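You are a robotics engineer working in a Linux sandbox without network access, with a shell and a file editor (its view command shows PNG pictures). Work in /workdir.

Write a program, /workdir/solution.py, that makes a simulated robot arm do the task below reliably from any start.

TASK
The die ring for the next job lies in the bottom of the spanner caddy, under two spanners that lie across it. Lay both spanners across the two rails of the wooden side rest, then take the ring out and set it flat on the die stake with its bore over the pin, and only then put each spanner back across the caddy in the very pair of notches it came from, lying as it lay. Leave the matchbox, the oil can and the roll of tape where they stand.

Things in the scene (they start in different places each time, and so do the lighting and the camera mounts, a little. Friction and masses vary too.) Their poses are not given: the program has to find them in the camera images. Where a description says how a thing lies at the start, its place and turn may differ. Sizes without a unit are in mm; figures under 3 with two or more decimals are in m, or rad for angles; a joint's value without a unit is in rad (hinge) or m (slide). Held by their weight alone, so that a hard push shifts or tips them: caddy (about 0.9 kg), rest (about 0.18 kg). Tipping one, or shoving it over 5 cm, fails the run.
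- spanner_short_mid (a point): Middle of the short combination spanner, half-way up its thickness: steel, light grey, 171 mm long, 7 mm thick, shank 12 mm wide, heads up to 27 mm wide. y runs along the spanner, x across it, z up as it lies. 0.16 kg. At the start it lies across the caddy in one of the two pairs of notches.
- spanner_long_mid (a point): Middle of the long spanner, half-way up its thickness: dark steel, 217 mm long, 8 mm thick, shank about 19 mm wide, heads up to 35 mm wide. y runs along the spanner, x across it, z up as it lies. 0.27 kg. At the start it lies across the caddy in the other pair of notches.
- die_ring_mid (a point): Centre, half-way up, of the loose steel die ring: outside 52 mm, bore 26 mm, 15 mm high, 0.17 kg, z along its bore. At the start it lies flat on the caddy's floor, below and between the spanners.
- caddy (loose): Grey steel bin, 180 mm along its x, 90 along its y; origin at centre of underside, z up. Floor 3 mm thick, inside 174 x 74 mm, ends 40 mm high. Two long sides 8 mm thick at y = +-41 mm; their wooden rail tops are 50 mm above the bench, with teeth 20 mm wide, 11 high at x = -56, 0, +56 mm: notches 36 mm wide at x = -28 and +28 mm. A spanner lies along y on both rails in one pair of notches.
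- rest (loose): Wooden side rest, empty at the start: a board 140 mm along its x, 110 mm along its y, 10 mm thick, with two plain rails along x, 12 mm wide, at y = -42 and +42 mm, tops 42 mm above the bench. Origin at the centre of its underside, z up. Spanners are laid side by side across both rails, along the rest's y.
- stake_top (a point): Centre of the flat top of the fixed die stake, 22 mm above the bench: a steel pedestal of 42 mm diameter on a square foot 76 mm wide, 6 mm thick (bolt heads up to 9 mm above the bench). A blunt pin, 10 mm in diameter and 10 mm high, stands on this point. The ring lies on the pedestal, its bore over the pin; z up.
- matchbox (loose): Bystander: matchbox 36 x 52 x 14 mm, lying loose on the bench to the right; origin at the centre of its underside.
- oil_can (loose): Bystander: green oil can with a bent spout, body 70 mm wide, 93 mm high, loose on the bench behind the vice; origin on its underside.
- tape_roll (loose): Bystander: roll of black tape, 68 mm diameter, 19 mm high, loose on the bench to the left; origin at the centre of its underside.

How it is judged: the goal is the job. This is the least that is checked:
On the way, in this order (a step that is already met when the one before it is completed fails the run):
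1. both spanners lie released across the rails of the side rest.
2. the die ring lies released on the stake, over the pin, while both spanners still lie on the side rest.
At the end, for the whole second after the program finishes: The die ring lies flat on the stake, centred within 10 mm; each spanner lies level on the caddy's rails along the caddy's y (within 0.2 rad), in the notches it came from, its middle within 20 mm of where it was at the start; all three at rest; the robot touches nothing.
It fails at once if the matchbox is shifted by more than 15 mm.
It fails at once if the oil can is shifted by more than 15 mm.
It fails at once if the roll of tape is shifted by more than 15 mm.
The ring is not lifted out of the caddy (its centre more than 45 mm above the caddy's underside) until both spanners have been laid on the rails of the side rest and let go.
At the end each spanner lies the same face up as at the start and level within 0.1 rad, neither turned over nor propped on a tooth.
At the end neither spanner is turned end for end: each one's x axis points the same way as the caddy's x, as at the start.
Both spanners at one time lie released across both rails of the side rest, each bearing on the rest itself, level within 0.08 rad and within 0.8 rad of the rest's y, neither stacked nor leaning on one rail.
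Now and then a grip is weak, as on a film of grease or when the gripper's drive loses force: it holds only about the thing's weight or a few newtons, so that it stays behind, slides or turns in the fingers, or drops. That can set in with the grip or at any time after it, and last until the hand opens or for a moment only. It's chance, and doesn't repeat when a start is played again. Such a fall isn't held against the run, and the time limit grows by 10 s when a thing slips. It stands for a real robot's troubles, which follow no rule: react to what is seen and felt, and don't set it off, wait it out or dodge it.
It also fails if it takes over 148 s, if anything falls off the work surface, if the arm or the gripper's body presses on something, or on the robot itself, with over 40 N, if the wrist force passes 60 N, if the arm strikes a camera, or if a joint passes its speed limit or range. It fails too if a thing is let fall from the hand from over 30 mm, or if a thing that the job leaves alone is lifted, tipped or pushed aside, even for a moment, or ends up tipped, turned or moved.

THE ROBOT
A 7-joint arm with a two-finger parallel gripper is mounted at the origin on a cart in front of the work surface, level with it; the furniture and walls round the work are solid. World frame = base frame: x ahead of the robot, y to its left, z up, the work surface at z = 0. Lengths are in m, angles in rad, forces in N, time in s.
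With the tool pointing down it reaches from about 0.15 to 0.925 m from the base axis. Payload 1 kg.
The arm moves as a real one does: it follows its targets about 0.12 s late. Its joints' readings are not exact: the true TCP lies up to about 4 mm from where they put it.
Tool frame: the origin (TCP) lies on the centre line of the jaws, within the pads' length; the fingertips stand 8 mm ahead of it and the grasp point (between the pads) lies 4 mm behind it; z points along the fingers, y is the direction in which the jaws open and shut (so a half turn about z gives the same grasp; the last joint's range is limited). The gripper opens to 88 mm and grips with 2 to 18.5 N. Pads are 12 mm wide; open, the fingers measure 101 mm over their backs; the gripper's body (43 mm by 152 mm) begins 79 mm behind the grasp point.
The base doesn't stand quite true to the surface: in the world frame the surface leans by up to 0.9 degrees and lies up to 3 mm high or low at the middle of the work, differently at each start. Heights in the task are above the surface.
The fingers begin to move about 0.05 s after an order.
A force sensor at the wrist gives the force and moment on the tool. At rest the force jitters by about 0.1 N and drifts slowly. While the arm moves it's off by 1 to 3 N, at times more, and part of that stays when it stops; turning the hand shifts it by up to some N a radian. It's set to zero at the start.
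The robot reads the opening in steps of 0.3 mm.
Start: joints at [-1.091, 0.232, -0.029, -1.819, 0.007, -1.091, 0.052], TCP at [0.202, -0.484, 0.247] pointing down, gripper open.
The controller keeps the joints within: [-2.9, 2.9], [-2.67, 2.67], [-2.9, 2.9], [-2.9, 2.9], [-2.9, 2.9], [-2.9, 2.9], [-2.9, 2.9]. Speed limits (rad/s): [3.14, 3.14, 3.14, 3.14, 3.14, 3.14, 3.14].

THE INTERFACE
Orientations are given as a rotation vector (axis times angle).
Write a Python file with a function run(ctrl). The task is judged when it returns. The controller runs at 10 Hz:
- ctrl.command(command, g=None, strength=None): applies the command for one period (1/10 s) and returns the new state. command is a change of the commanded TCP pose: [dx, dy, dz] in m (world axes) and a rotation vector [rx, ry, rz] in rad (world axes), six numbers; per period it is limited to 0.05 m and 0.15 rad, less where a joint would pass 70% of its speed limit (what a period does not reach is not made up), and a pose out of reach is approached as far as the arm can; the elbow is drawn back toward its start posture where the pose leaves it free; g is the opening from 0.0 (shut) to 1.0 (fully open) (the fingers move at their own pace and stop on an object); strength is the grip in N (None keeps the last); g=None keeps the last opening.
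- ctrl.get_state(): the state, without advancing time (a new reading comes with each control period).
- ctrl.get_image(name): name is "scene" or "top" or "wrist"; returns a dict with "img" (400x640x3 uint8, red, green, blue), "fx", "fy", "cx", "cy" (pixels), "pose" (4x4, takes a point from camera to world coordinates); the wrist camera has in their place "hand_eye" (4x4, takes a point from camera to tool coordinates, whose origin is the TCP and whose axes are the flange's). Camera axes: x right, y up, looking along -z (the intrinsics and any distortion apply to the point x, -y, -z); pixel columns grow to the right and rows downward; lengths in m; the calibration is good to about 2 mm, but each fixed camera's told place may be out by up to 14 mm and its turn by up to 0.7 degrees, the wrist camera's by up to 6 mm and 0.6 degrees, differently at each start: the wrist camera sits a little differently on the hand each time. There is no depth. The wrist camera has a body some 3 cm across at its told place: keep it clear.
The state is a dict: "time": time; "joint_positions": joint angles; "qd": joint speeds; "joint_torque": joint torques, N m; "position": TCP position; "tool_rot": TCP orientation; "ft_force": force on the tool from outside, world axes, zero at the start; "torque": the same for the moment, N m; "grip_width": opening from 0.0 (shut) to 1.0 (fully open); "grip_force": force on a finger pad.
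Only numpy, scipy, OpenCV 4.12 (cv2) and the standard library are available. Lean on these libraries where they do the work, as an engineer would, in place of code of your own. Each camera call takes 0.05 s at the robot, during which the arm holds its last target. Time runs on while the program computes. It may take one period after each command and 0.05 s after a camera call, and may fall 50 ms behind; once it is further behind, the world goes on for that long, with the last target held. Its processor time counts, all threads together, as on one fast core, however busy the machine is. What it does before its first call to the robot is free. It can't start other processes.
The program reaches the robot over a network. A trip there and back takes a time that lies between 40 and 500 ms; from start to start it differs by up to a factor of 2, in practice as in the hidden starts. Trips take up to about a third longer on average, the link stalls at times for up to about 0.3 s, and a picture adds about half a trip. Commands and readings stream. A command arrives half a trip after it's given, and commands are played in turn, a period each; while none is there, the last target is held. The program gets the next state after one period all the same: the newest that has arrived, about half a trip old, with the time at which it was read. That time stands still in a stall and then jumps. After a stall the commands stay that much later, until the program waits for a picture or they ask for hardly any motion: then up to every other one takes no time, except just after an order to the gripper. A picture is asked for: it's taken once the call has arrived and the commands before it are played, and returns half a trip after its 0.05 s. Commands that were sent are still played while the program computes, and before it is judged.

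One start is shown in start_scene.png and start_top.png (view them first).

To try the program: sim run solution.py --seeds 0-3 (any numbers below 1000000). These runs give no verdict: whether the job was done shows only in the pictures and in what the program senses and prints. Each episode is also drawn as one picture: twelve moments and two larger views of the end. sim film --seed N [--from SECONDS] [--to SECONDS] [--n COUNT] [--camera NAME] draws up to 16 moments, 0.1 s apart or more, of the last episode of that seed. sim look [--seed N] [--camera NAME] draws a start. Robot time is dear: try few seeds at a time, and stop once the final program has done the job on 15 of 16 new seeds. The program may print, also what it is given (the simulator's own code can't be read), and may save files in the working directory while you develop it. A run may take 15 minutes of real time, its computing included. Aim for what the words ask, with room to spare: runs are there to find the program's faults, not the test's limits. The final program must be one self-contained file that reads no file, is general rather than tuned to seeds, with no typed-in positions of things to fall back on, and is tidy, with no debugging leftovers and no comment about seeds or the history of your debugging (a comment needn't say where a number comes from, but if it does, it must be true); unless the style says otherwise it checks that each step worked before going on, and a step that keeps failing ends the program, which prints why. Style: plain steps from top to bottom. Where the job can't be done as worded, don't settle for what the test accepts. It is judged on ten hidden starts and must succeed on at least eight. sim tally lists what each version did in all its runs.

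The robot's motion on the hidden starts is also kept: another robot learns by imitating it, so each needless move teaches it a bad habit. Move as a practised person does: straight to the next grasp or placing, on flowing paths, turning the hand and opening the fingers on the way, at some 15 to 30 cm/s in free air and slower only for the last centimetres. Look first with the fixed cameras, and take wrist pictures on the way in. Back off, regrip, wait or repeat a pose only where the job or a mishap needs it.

View /workdir/start_scene.png

View /workdir/start_top.png

```bash
cd /workdir; ls -la; sim --help; nproc; python3 -c "import cv2,scipy,numpy;print(cv2.__version__,scipy.__version__,numpy.__version__)"; pip list 2>/dev/null
```

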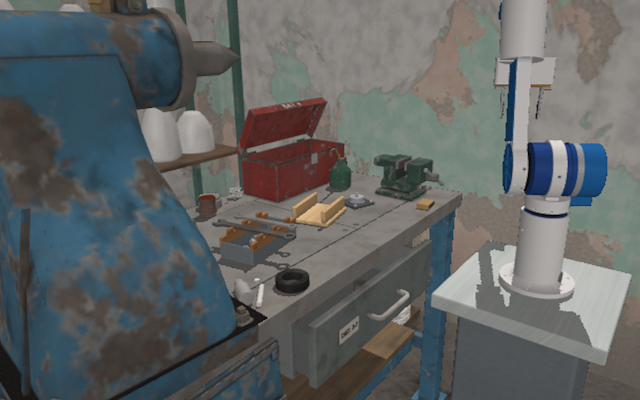

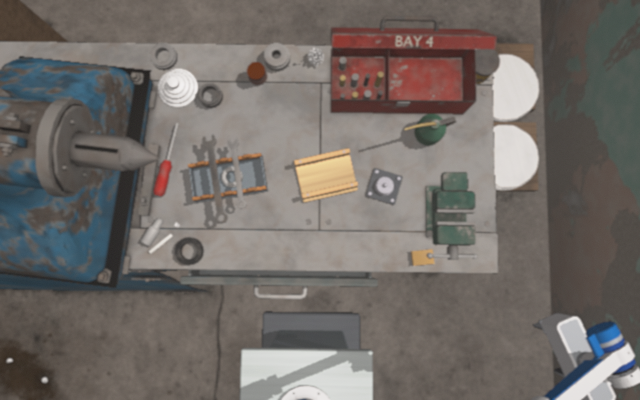

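```text
total 660
drwxr-xr-x  3 agent agent   4096 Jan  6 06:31 .
drwxr-xr-x 23 root  root    4096 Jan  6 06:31 ..
drwxr-xr-x  2 agent agent   4096 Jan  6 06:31 pics
-rw-r--r--  1 agent agent 348786 Jan  1  1970 start_scene.png
-rw-r--r--  1 agent agent 307906 Jan  1  1970 start_top.png
usage: sim [-h] {run,look,film,tally} ...

positional arguments:
  {run,look,film,tally}

options:
  -h, --help            show this help message and exit
4
4.12.0 1.16.1 2.3.5
```

```bash
cd /workdir; sim run --help; sim look --help; sim film --help; sim tally --help; for s in 0 1 2 3 4 5; do sim look --seed $s --camera top; done; sim look --seed 0 --camera wrist; ls pics
```

```text
usage: sim run [-h] [--seeds SEEDS] [--film] program

positional arguments:
  program

options:
  -h, --help     show this help message and exit
  --seeds SEEDS
  --film
usage: sim look [-h] [--seed SEED] [--camera CAMERA]

options:
  -h, --help       show this help message and exit
  --seed SEED
  --camera CAMERA
usage: sim film [-h] [--seed SEED] [--from START] [--to STOP] [--n N]
                [--camera CAMERA]

options:
  -h, --help       show this help message and exit
  --seed SEED
  --from START
  --to STOP
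  --n N
  --camera CAMERA
usage: sim tally [-h] [program]

positional arguments:
  program

options:
  -h, --help  show this help message and exit
picture: /workdir/pics/look_1.png
picture: /workdir/pics/look_2.png
picture: /workdir/pics/look_3.png
picture: /workdir/pics/look_4.png
picture: /workdir/pics/look_5.png
picture: /workdir/pics/look_6.png
picture: /workdir/pics/look_7.png
look_1.png
look_2.png
look_3.png
look_4.png
look_5.png
look_6.png
look_7.png
```

```bash
cd /workdir; python3 -c "
import cv2,numpy as np
ims=[cv2.imread(f'pics/look_{i}.png') for i in range(1,8)]
print([i.shape for i in ims])
c=[cv2.resize(i[90:290,140:480],None,fx=2.5,fy=2.5,interpolation=cv2.INTER_CUBIC) for i in ims[:6]]
cv2.imwrite('m.png',np.vstack([np.hstack(c[i:i+2]) for i in (0,2,4)]))"
```

View /workdir/m.png

View /workdir/pics/look_7.png

```text
[(400, 640, 3), (400, 640, 3), (400, 640, 3), (400, 640, 3), (400, 640, 3), (400, 640, 3), (400, 640, 3)]
```

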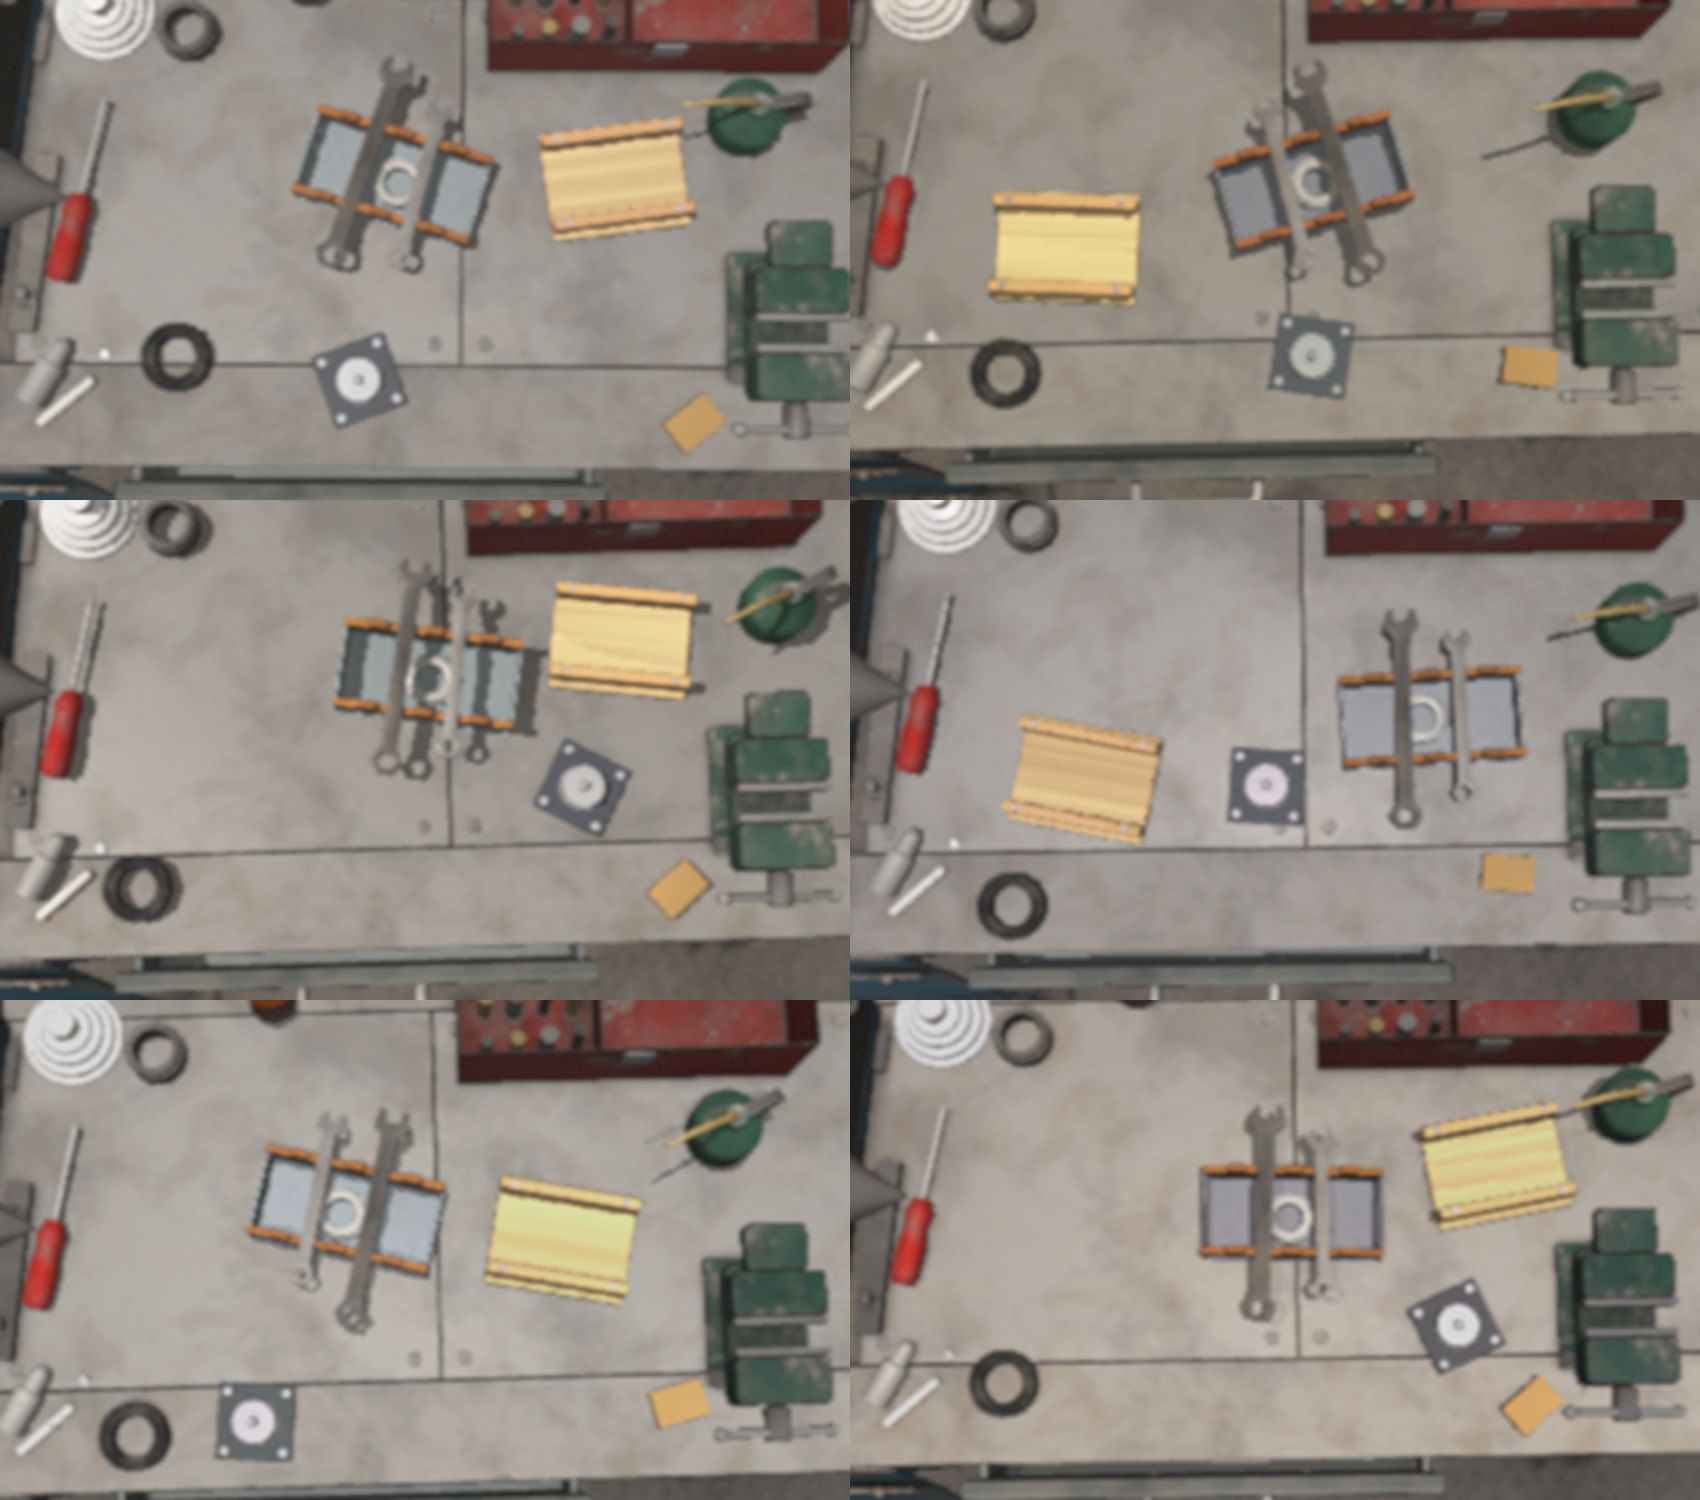

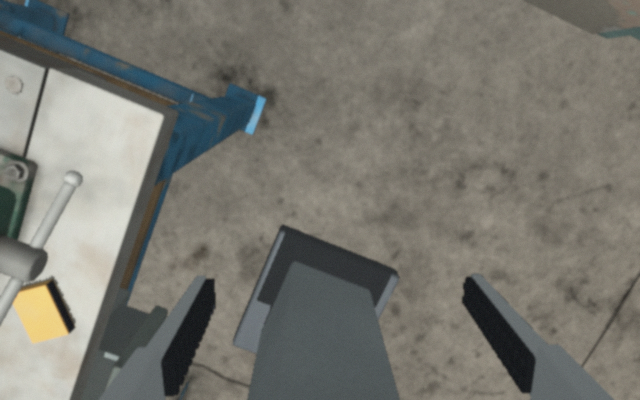

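```bash
cd /workdir; mkdir -p d; cat > probe.py <<'E'
import numpy as np, pickle, time
def run(ctrl):
    np.set_printoptions(precision=4,suppress=True)
    s=ctrl.get_state(); print(s)
    out={'s':s}
    for n in('top','scene','wrist'):
        im=ctrl.get_image(n); out[n]=im
        print(n,{k:v for k,v in im.items() if k!='img'}, ctrl.get_state()['time'])
    for i in range(5):
        print(ctrl.command([0]*6)['time'])
    pickle.dump(out,open('/workdir/d/p_%d.pkl'%(time.time()*1000),'wb'))
E
sim run probe.py --seeds 0; ls d
```

```text
seed 0: ran (2.47 s)
  peaks (forces smoothed over 0.04 s; joint_speed as a share of its limit): {'wrist_N': 0.01, 'joint_speed': 0.0}
  printed:
    {'time': 0.0, 'joint_positions': array([-1.0915,  0.2322, -0.0286, -1.8194,  0.0076, -1.091 ,  0.0521]), 'qd': array([-0.0012, -0.0007, -0.0019,  0.0009,  0.0004,  0.0007, -0.0004]), 'joint_torque': array([ -0.0794, -10.7521,  -0.3657,   6.635 ,  -0.2291,   0.0331,
             0.0277]), 'position': array([ 0.2025, -0.4843,  0.2461]), 'tool_rot': array([-2.6143,  1.741 ,  0.0012]), 'ft_force': array([0., 0., 0.]), 'torque': array([-0.0033, -0.0021, -0.005 ]), 'grip_force': 0.0, 'grip_width': 1.0014185201997277}
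    top {'fx': 548.0490120663428, 'fy': 548.0490120663428, 'cx': 320.0423850322744, 'cy': 192.37228457695304, 'pose': array([[-0.003 ,  0.9939, -0.1102,  0.4047],
           [-1.    , -0.0038, -0.0067, -0.0244],
           [-0.0071,  0.1101,  0.9939,  1.3753],
           [ 0.    ,  0.    ,  0.    ,  1.    ]])} 0.15
    scene {'fx': 474.7265046335348, 'fy': 474.7265046335348, 'cx': 326.9482849470191, 'cy': 197.84784954083656, 'pose': array([[-0.8172,  0.1797, -0.5476, -0.1672],
           [-0.5756, -0.3025,  0.7597,  0.884 ],
           [-0.0291,  0.9361,  0.3506,  0.489 ],
           [ 0.    ,  0.    ,  0.    ,  1.    ]])} 0.3833
    wrist {'fx': 445.2720295932104, 'fy': 445.2720295932104, 'cx': 318.3517044146665, 'cy': 199.0257379329571, 'hand_eye': array([[-0.0001,  0.9649,  0.2626,  0.0706],
           [ 1.    , -0.    ,  0.0005, -0.0051],
           [ 0.0004,  0.2626, -0.9649, -0.1382],
           [ 0.    ,  0.    ,  0.    ,  1.    ]])} 0.5667
    0.6667
    0.7167
    0.8667
    0.9583
    1.0667
seed 0 drawn, picture: /workdir/pics/film_1_0.png
1 run
p_1799217166093.pkl
```

```bash
cd /workdir; for s in $(seq 6 29); do sim look --seed $s --camera top >/dev/null; done; ls pics | wc -l; python3 -c "
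import cv2,numpy as np
ims=[cv2.imread(f'pics/look_{i}.png') for i in range(8,32)]
c=[cv2.resize(i[80:290,140:500],None,fx=1.25,fy=1.25,interpolation=cv2.INTER_CUBIC) for i in ims]
cv2.imwrite('m.png',np.vstack([np.hstack(c[i:i+4]) for i in range(0,24,4)]))"
```

View /workdir/m.png

```text
32
```

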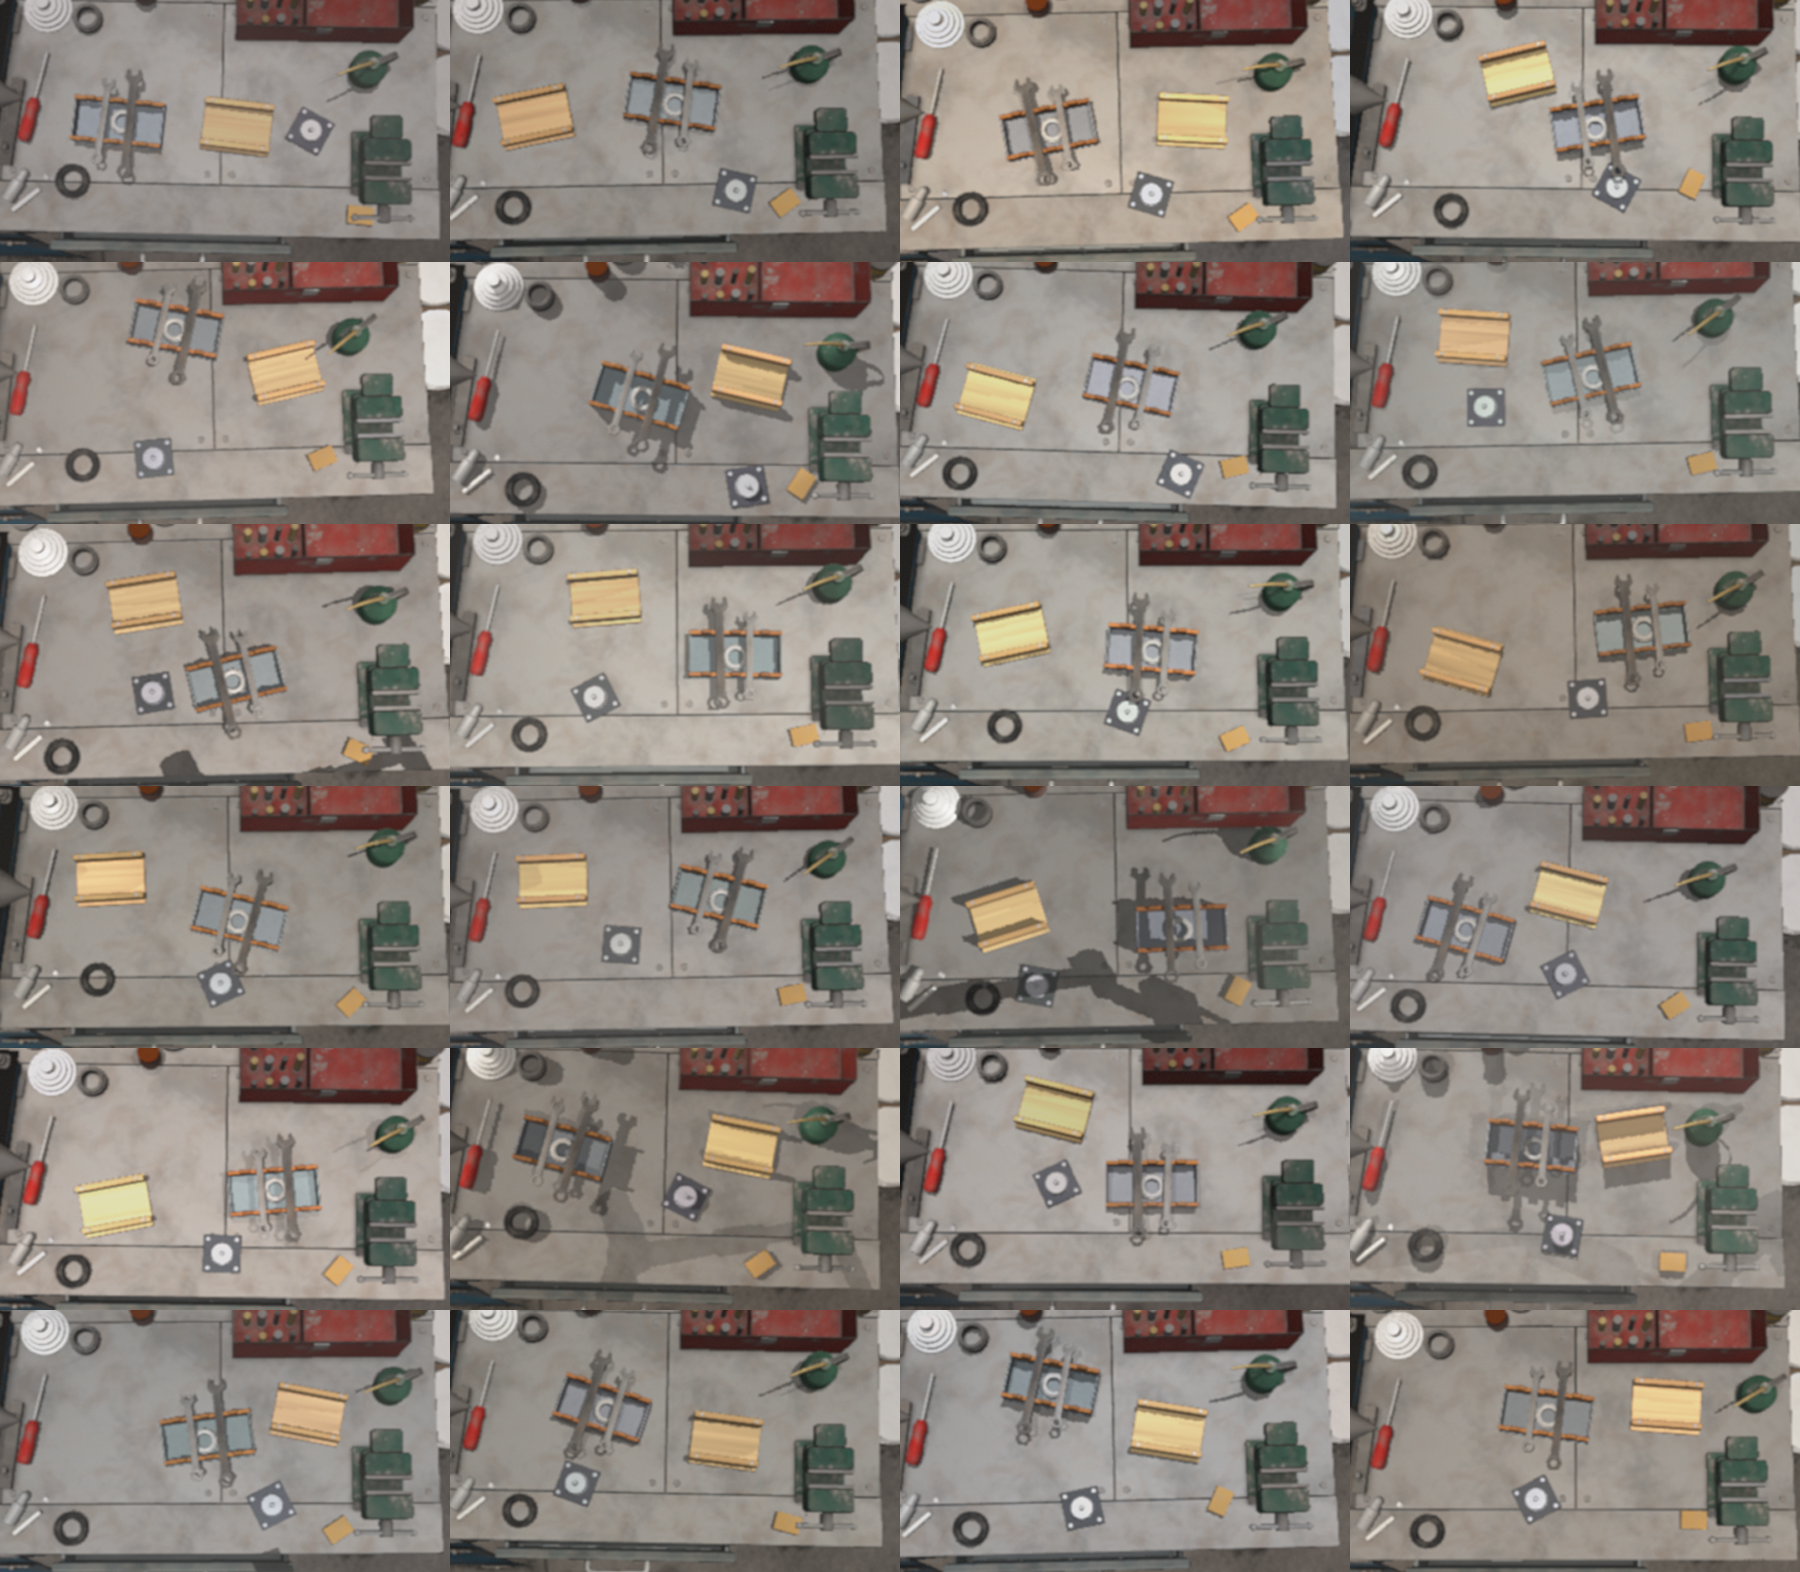

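```bash
cd /workdir; cat > top.py <<'E'
import numpy as np, cv2
from scipy.spatial.transform import Rotation as Rot
FLIP=np.diag([1.,-1.,-1.,1.])
class View:
    def __init__(s,shot,pose):
        s.img=shot['img']; s.K=np.array([[shot['fx'],0,shot['cx']],[0,shot['fy'],shot['cy']],[0,0,1.]])
        s.set_pose(pose)
    def set_pose(s,pose):
        s.pose=pose; s.P=s.K@np.linalg.inv(pose@FLIP)[:3]
    def project(s,p):
        q=np.asarray(p)@s.P[:,:3].T+s.P[:,3]; return q[...,:2]/q[...,2:]
    def plan(s,img,centre,yaw,half,res):
        c,n=np.cos(yaw),np.sin(yaw)
        A=np.array([[c*res,-n*res,centre[0]-c*half[0]+n*half[1]],[n*res,c*res,centre[1]-n*half[0]-c*half[1]],[0,0,centre[2]],[0,0,1]])
        size=(int(round(2*half[0]/res))+1,int(round(2*half[1]/res))+1)
        return cv2.warpPerspective(img,s.P@A,size,flags=cv2.INTER_LINEAR|cv2.WARP_INVERSE_MAP,borderMode=cv2.BORDER_REPLICATE)
def woodiness(img):
    f=img.astype(np.float32); r,g,b=f[...,0],f[...,1],f[...,2]
    return np.minimum(r-b,2.5*(g-b))/(r+g+b+30)
def search(view,feat,pattern,size,centre,half,res,yaws):
    plan=view.plan(feat,centre,0,half,res)
    n=int(size/res); a=(np.arange(-3*n-1,3*n+2))*res/3
    X,Y=np.meshgrid(a,a); best=(-2,)
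    for yaw in yaws:
        c,s=np.cos(yaw),np.sin(yaw)
        t=cv2.resize(pattern(c*X+s*Y,c*Y-s*X).astype(np.float32),(2*n+1,2*n+1),interpolation=cv2.INTER_AREA)
        m=cv2.matchTemplate(plan,t,cv2.TM_CCOEFF_NORMED)
        _,v,_,l=cv2.minMaxLoc(m)
        if v>best[0]: best=(v,np.array([centre[0]-half[0]+(l[0]+n)*res,centre[1]-half[1]+(l[1]+n)*res]),yaw)
    return best
def caddy_pat(x,y): return (abs(x)<.09)&(abs(abs(y)-.041)<.005)
def rest_pat(x,y): return (abs(x)<.07)&(abs(y)<.055)
def stake_pat(x,y):
    return 1.0*(np.hypot(x,y)<.021)*1.8-((abs(x)<.038)&(abs(y)<.038))*1.+1.5*(np.hypot(abs(x)-.028,abs(y)-.028)<.005)
def coarse(view):
    w=woodiness(view.img); w=np.clip(w-np.median(w),0,.2)
    g=np.log(view.img.astype(np.float32).mean(2)+10)
    out={}
    for name,f,pat,size,z,yaws in(('caddy',w,caddy_pat,.1,.053,np.arange(-2.4,-.7,.1)),('rest',w,rest_pat,.096,.025,np.arange(-2.4,-.7,.1)),('stake',g,stake_pat,.052,.012,np.arange(0,1.57,.15))):
        v,p,yaw=search(view,f,pat,size,(.58,0,z),(.3,.42),.004,yaws)
        v,p,yaw=search(view,f,pat,size,(*p,z),(size+.01,size+.01),.002,yaw+np.arange(-.09,.1,.03))
        out[name]=(v,p,yaw)
    return out
E
cat > t1.py <<'E'
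from top import *
import pickle,glob,time
d=pickle.load(open(glob.glob('d/p_*')[0],'rb'))['top']
cs=[]
for s,i in enumerate(list(range(1,7))+list(range(8,32))):
    d['img']=cv2.imread(f'pics/look_{i}.png')[...,::-1].copy()
    v=View(d,d['pose']);t=time.process_time();o=coarse(v)
    print(s,round(time.process_time()-t,2),*[f'{k} {a:.2f} {p.round(3)} {y:.2f}' for k,(a,p,y) in o.items()])
E
python3 t1.py; sim look --seed 10 --camera scene; python3 -c "
import cv2
i=cv2.imread('pics/look_32.png');cv2.imwrite('m.png',cv2.resize(i[70:320,170:480],None,fx=4,fy=4,interpolation=cv2.INTER_CUBIC))"
```

View /workdir/m.png

```text
0 0.06 caddy 0.88 [0.634 0.044] -1.87 rest 0.96 [ 0.632 -0.178] -1.46 stake 0.88 [0.434 0.076] 0.36
1 0.06 caddy 0.87 [ 0.628 -0.028] -1.30 rest 0.95 [0.566 0.218] -1.60 stake 0.90 [ 0.458 -0.026] 1.41
2 0.05 caddy 0.85 [0.634 0.006] -1.70 rest 0.96 [ 0.672 -0.186] -1.67 stake 0.91 [ 0.524 -0.146] 1.11
3 0.06 caddy 0.84 [ 0.59  -0.142] -1.50 rest 0.97 [0.534 0.2  ] -1.77 stake 0.89 [0.526 0.02 ] 1.53
4 0.06 caddy 0.88 [0.6   0.088] -1.80 rest 0.96 [ 0.572 -0.126] -1.73 stake 0.90 [0.392 0.18 ] 1.53
5 0.06 caddy 0.85 [ 0.596 -0.006] -1.60 rest 0.94 [ 0.646 -0.21 ] -1.37 stake 0.90 [ 0.486 -0.17 ] 0.45
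6 0.06 caddy 0.86 [0.592 0.198] -1.67 rest 0.97 [ 0.584 -0.038] -1.70 stake 0.90 [ 0.576 -0.184] 1.05
7 0.06 caddy 0.88 [ 0.63 -0.01] -1.73 rest 0.97 [0.604 0.266] -1.37 stake 0.91 [ 0.456 -0.134] 1.35
8 0.06 caddy 0.87 [0.576 0.134] -1.37 rest 0.96 [ 0.596 -0.148] -1.63 stake 0.91 [ 0.45  -0.066] 1.29
9 0.06 caddy 0.82 [ 0.586 -0.058] -1.43 rest 0.84 [0.692 0.102] -1.33 stake 0.86 [ 0.462 -0.096] 1.05
10 0.05 caddy 0.86 [0.7   0.082] -1.77 rest 0.95 [ 0.616 -0.134] -1.33 stake 0.92 [0.446 0.128] 0.09
11 0.06 caddy 0.87 [0.566 0.052] -1.87 rest 0.98 [ 0.606 -0.164] -1.80 stake 0.84 [ 0.39  -0.156] 0.15
12 0.05 caddy 0.85 [ 0.588 -0.026] -1.80 rest 0.95 [0.57  0.242] -1.83 stake 0.91 [ 0.414 -0.124] 1.14
13 0.05 caddy 0.86 [ 0.61  -0.048] -1.37 rest 0.97 [0.688 0.188] -1.63 stake 0.91 [0.548 0.166] 0.03
14 0.05 caddy 0.88 [ 0.526 -0.038] -1.33 rest 0.97 [0.682 0.146] -1.43 stake 0.91 [0.5  0.13] 0.18
15 0.06 caddy 0.86 [ 0.574 -0.132] -1.60 rest 0.98 [0.69  0.126] -1.50 stake 0.89 [0.492 0.146] 0.48
16 0.06 caddy 0.86 [ 0.582 -0.068] -1.67 rest 0.91 [0.618 0.212] -1.37 stake 0.88 [ 0.462 -0.018] 1.23
17 0.05 caddy 0.85 [ 0.624 -0.148] -1.47 rest 0.96 [0.564 0.21 ] -1.83 stake 0.90 [ 0.488 -0.04 ] 0.06
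18 0.05 caddy 0.84 [ 0.57 -0.04] -1.80 rest 0.97 [0.652 0.214] -1.53 stake 0.85 [ 0.444 -0.006] 0.42
19 0.05 caddy 0.85 [ 0.612 -0.1  ] -1.83 rest 0.96 [0.648 0.23 ] -1.53 stake 0.92 [0.522 0.094] 1.50
20 0.06 caddy 0.82 [ 0.55  -0.126] -1.53 rest 0.97 [0.576 0.218] -1.27 stake 0.59 [0.44  0.162] 1.38
21 0.06 caddy 0.85 [0.548 0.198] -1.83 rest 0.96 [ 0.62  -0.002] -1.83 stake 0.90 [0.462 0.006] 0.45
22 0.05 caddy 0.86 [ 0.548 -0.11 ] -1.50 rest 0.88 [0.522 0.204] -1.37 stake 0.91 [ 0.426 -0.008] 1.53
23 0.06 caddy 0.85 [0.634 0.208] -1.83 rest 0.98 [ 0.64  -0.146] -1.77 stake 0.84 [ 0.54  -0.036] 1.11
24 0.06 caddy 0.88 [ 0.562 -0.068] -1.57 rest 0.95 [0.716 0.126] -1.83 stake 0.89 [0.568 0.124] 0.45
25 0.05 caddy 0.86 [0.638 0.07 ] -1.67 rest 0.96 [ 0.66 -0.13] -1.43 stake 0.86 [0.464 0.012] 1.41
26 0.05 caddy 0.86 [0.58 0.02] -1.43 rest 0.97 [ 0.628 -0.18 ] -1.77 stake 0.92 [ 0.448 -0.106] 0.45
27 0.06 caddy 0.87 [0.638 0.128] -1.90 rest 0.96 [ 0.574 -0.114] -1.70 stake 0.90 [0.492 0.184] 1.23
28 0.05 caddy 0.88 [0.686 0.132] -1.77 rest 0.97 [ 0.594 -0.1  ] -1.73 stake 0.91 [0.442 0.072] 0.21
29 0.05 caddy 0.86 [0.626 0.042] -1.73 rest 0.96 [ 0.644 -0.196] -1.66 stake 0.91 [0.46  0.064] 0.48
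picture: /workdir/pics/look_32.png
```

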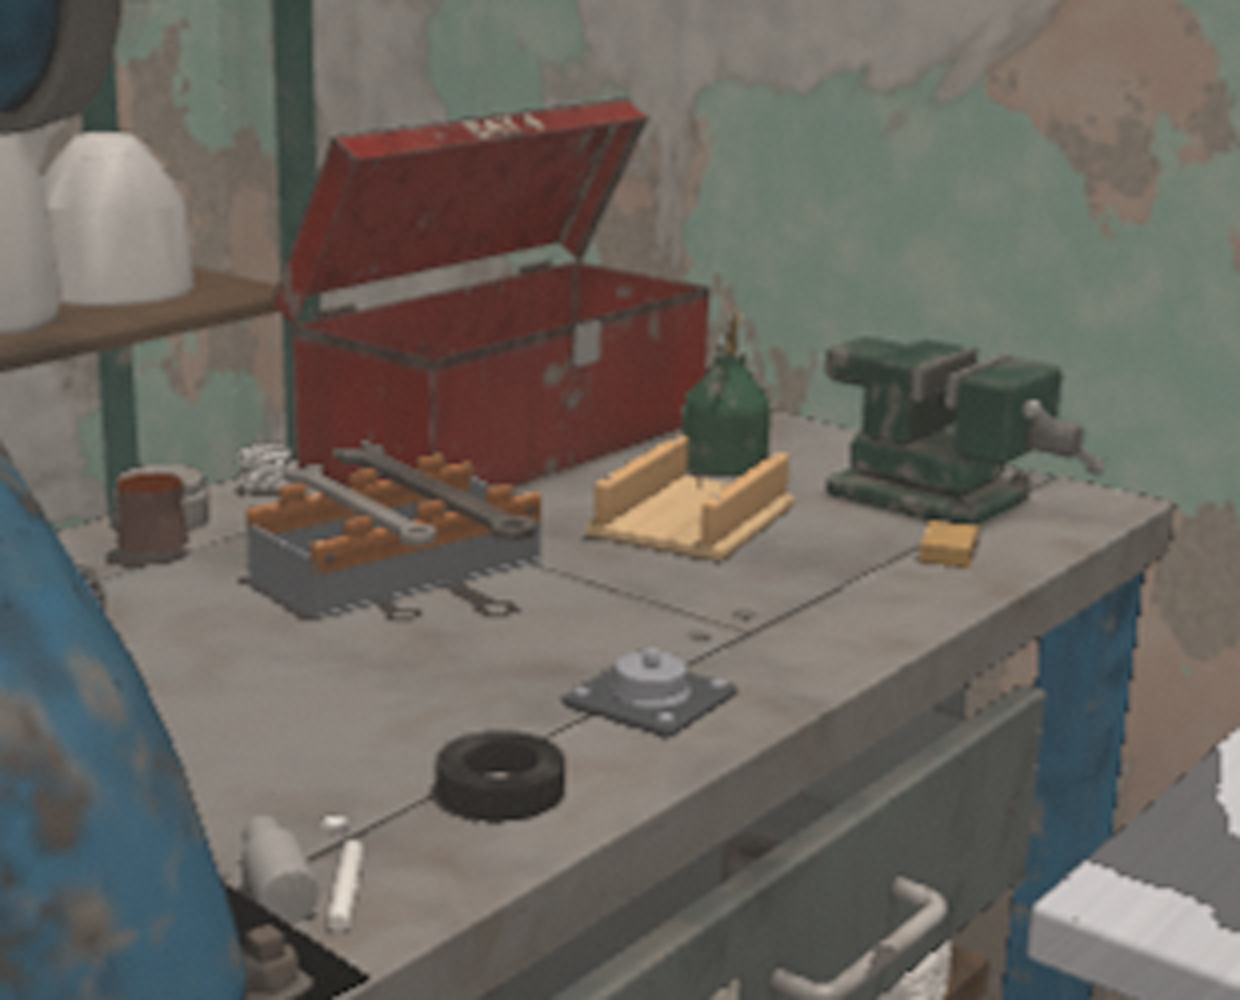

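```bash
cd /workdir; python3 -c "
import cv2,pickle,glob,numpy as np
d=pickle.load(open(glob.glob('d/p_*')[0],'rb'))
a=[cv2.resize(d[k]['img'][...,::-1],None,fx=2.5,fy=2.5,interpolation=cv2.INTER_CUBIC) for k in('top','scene')]
cv2.imwrite('m.png',np.vstack(a))"
```

View /workdir/m.png

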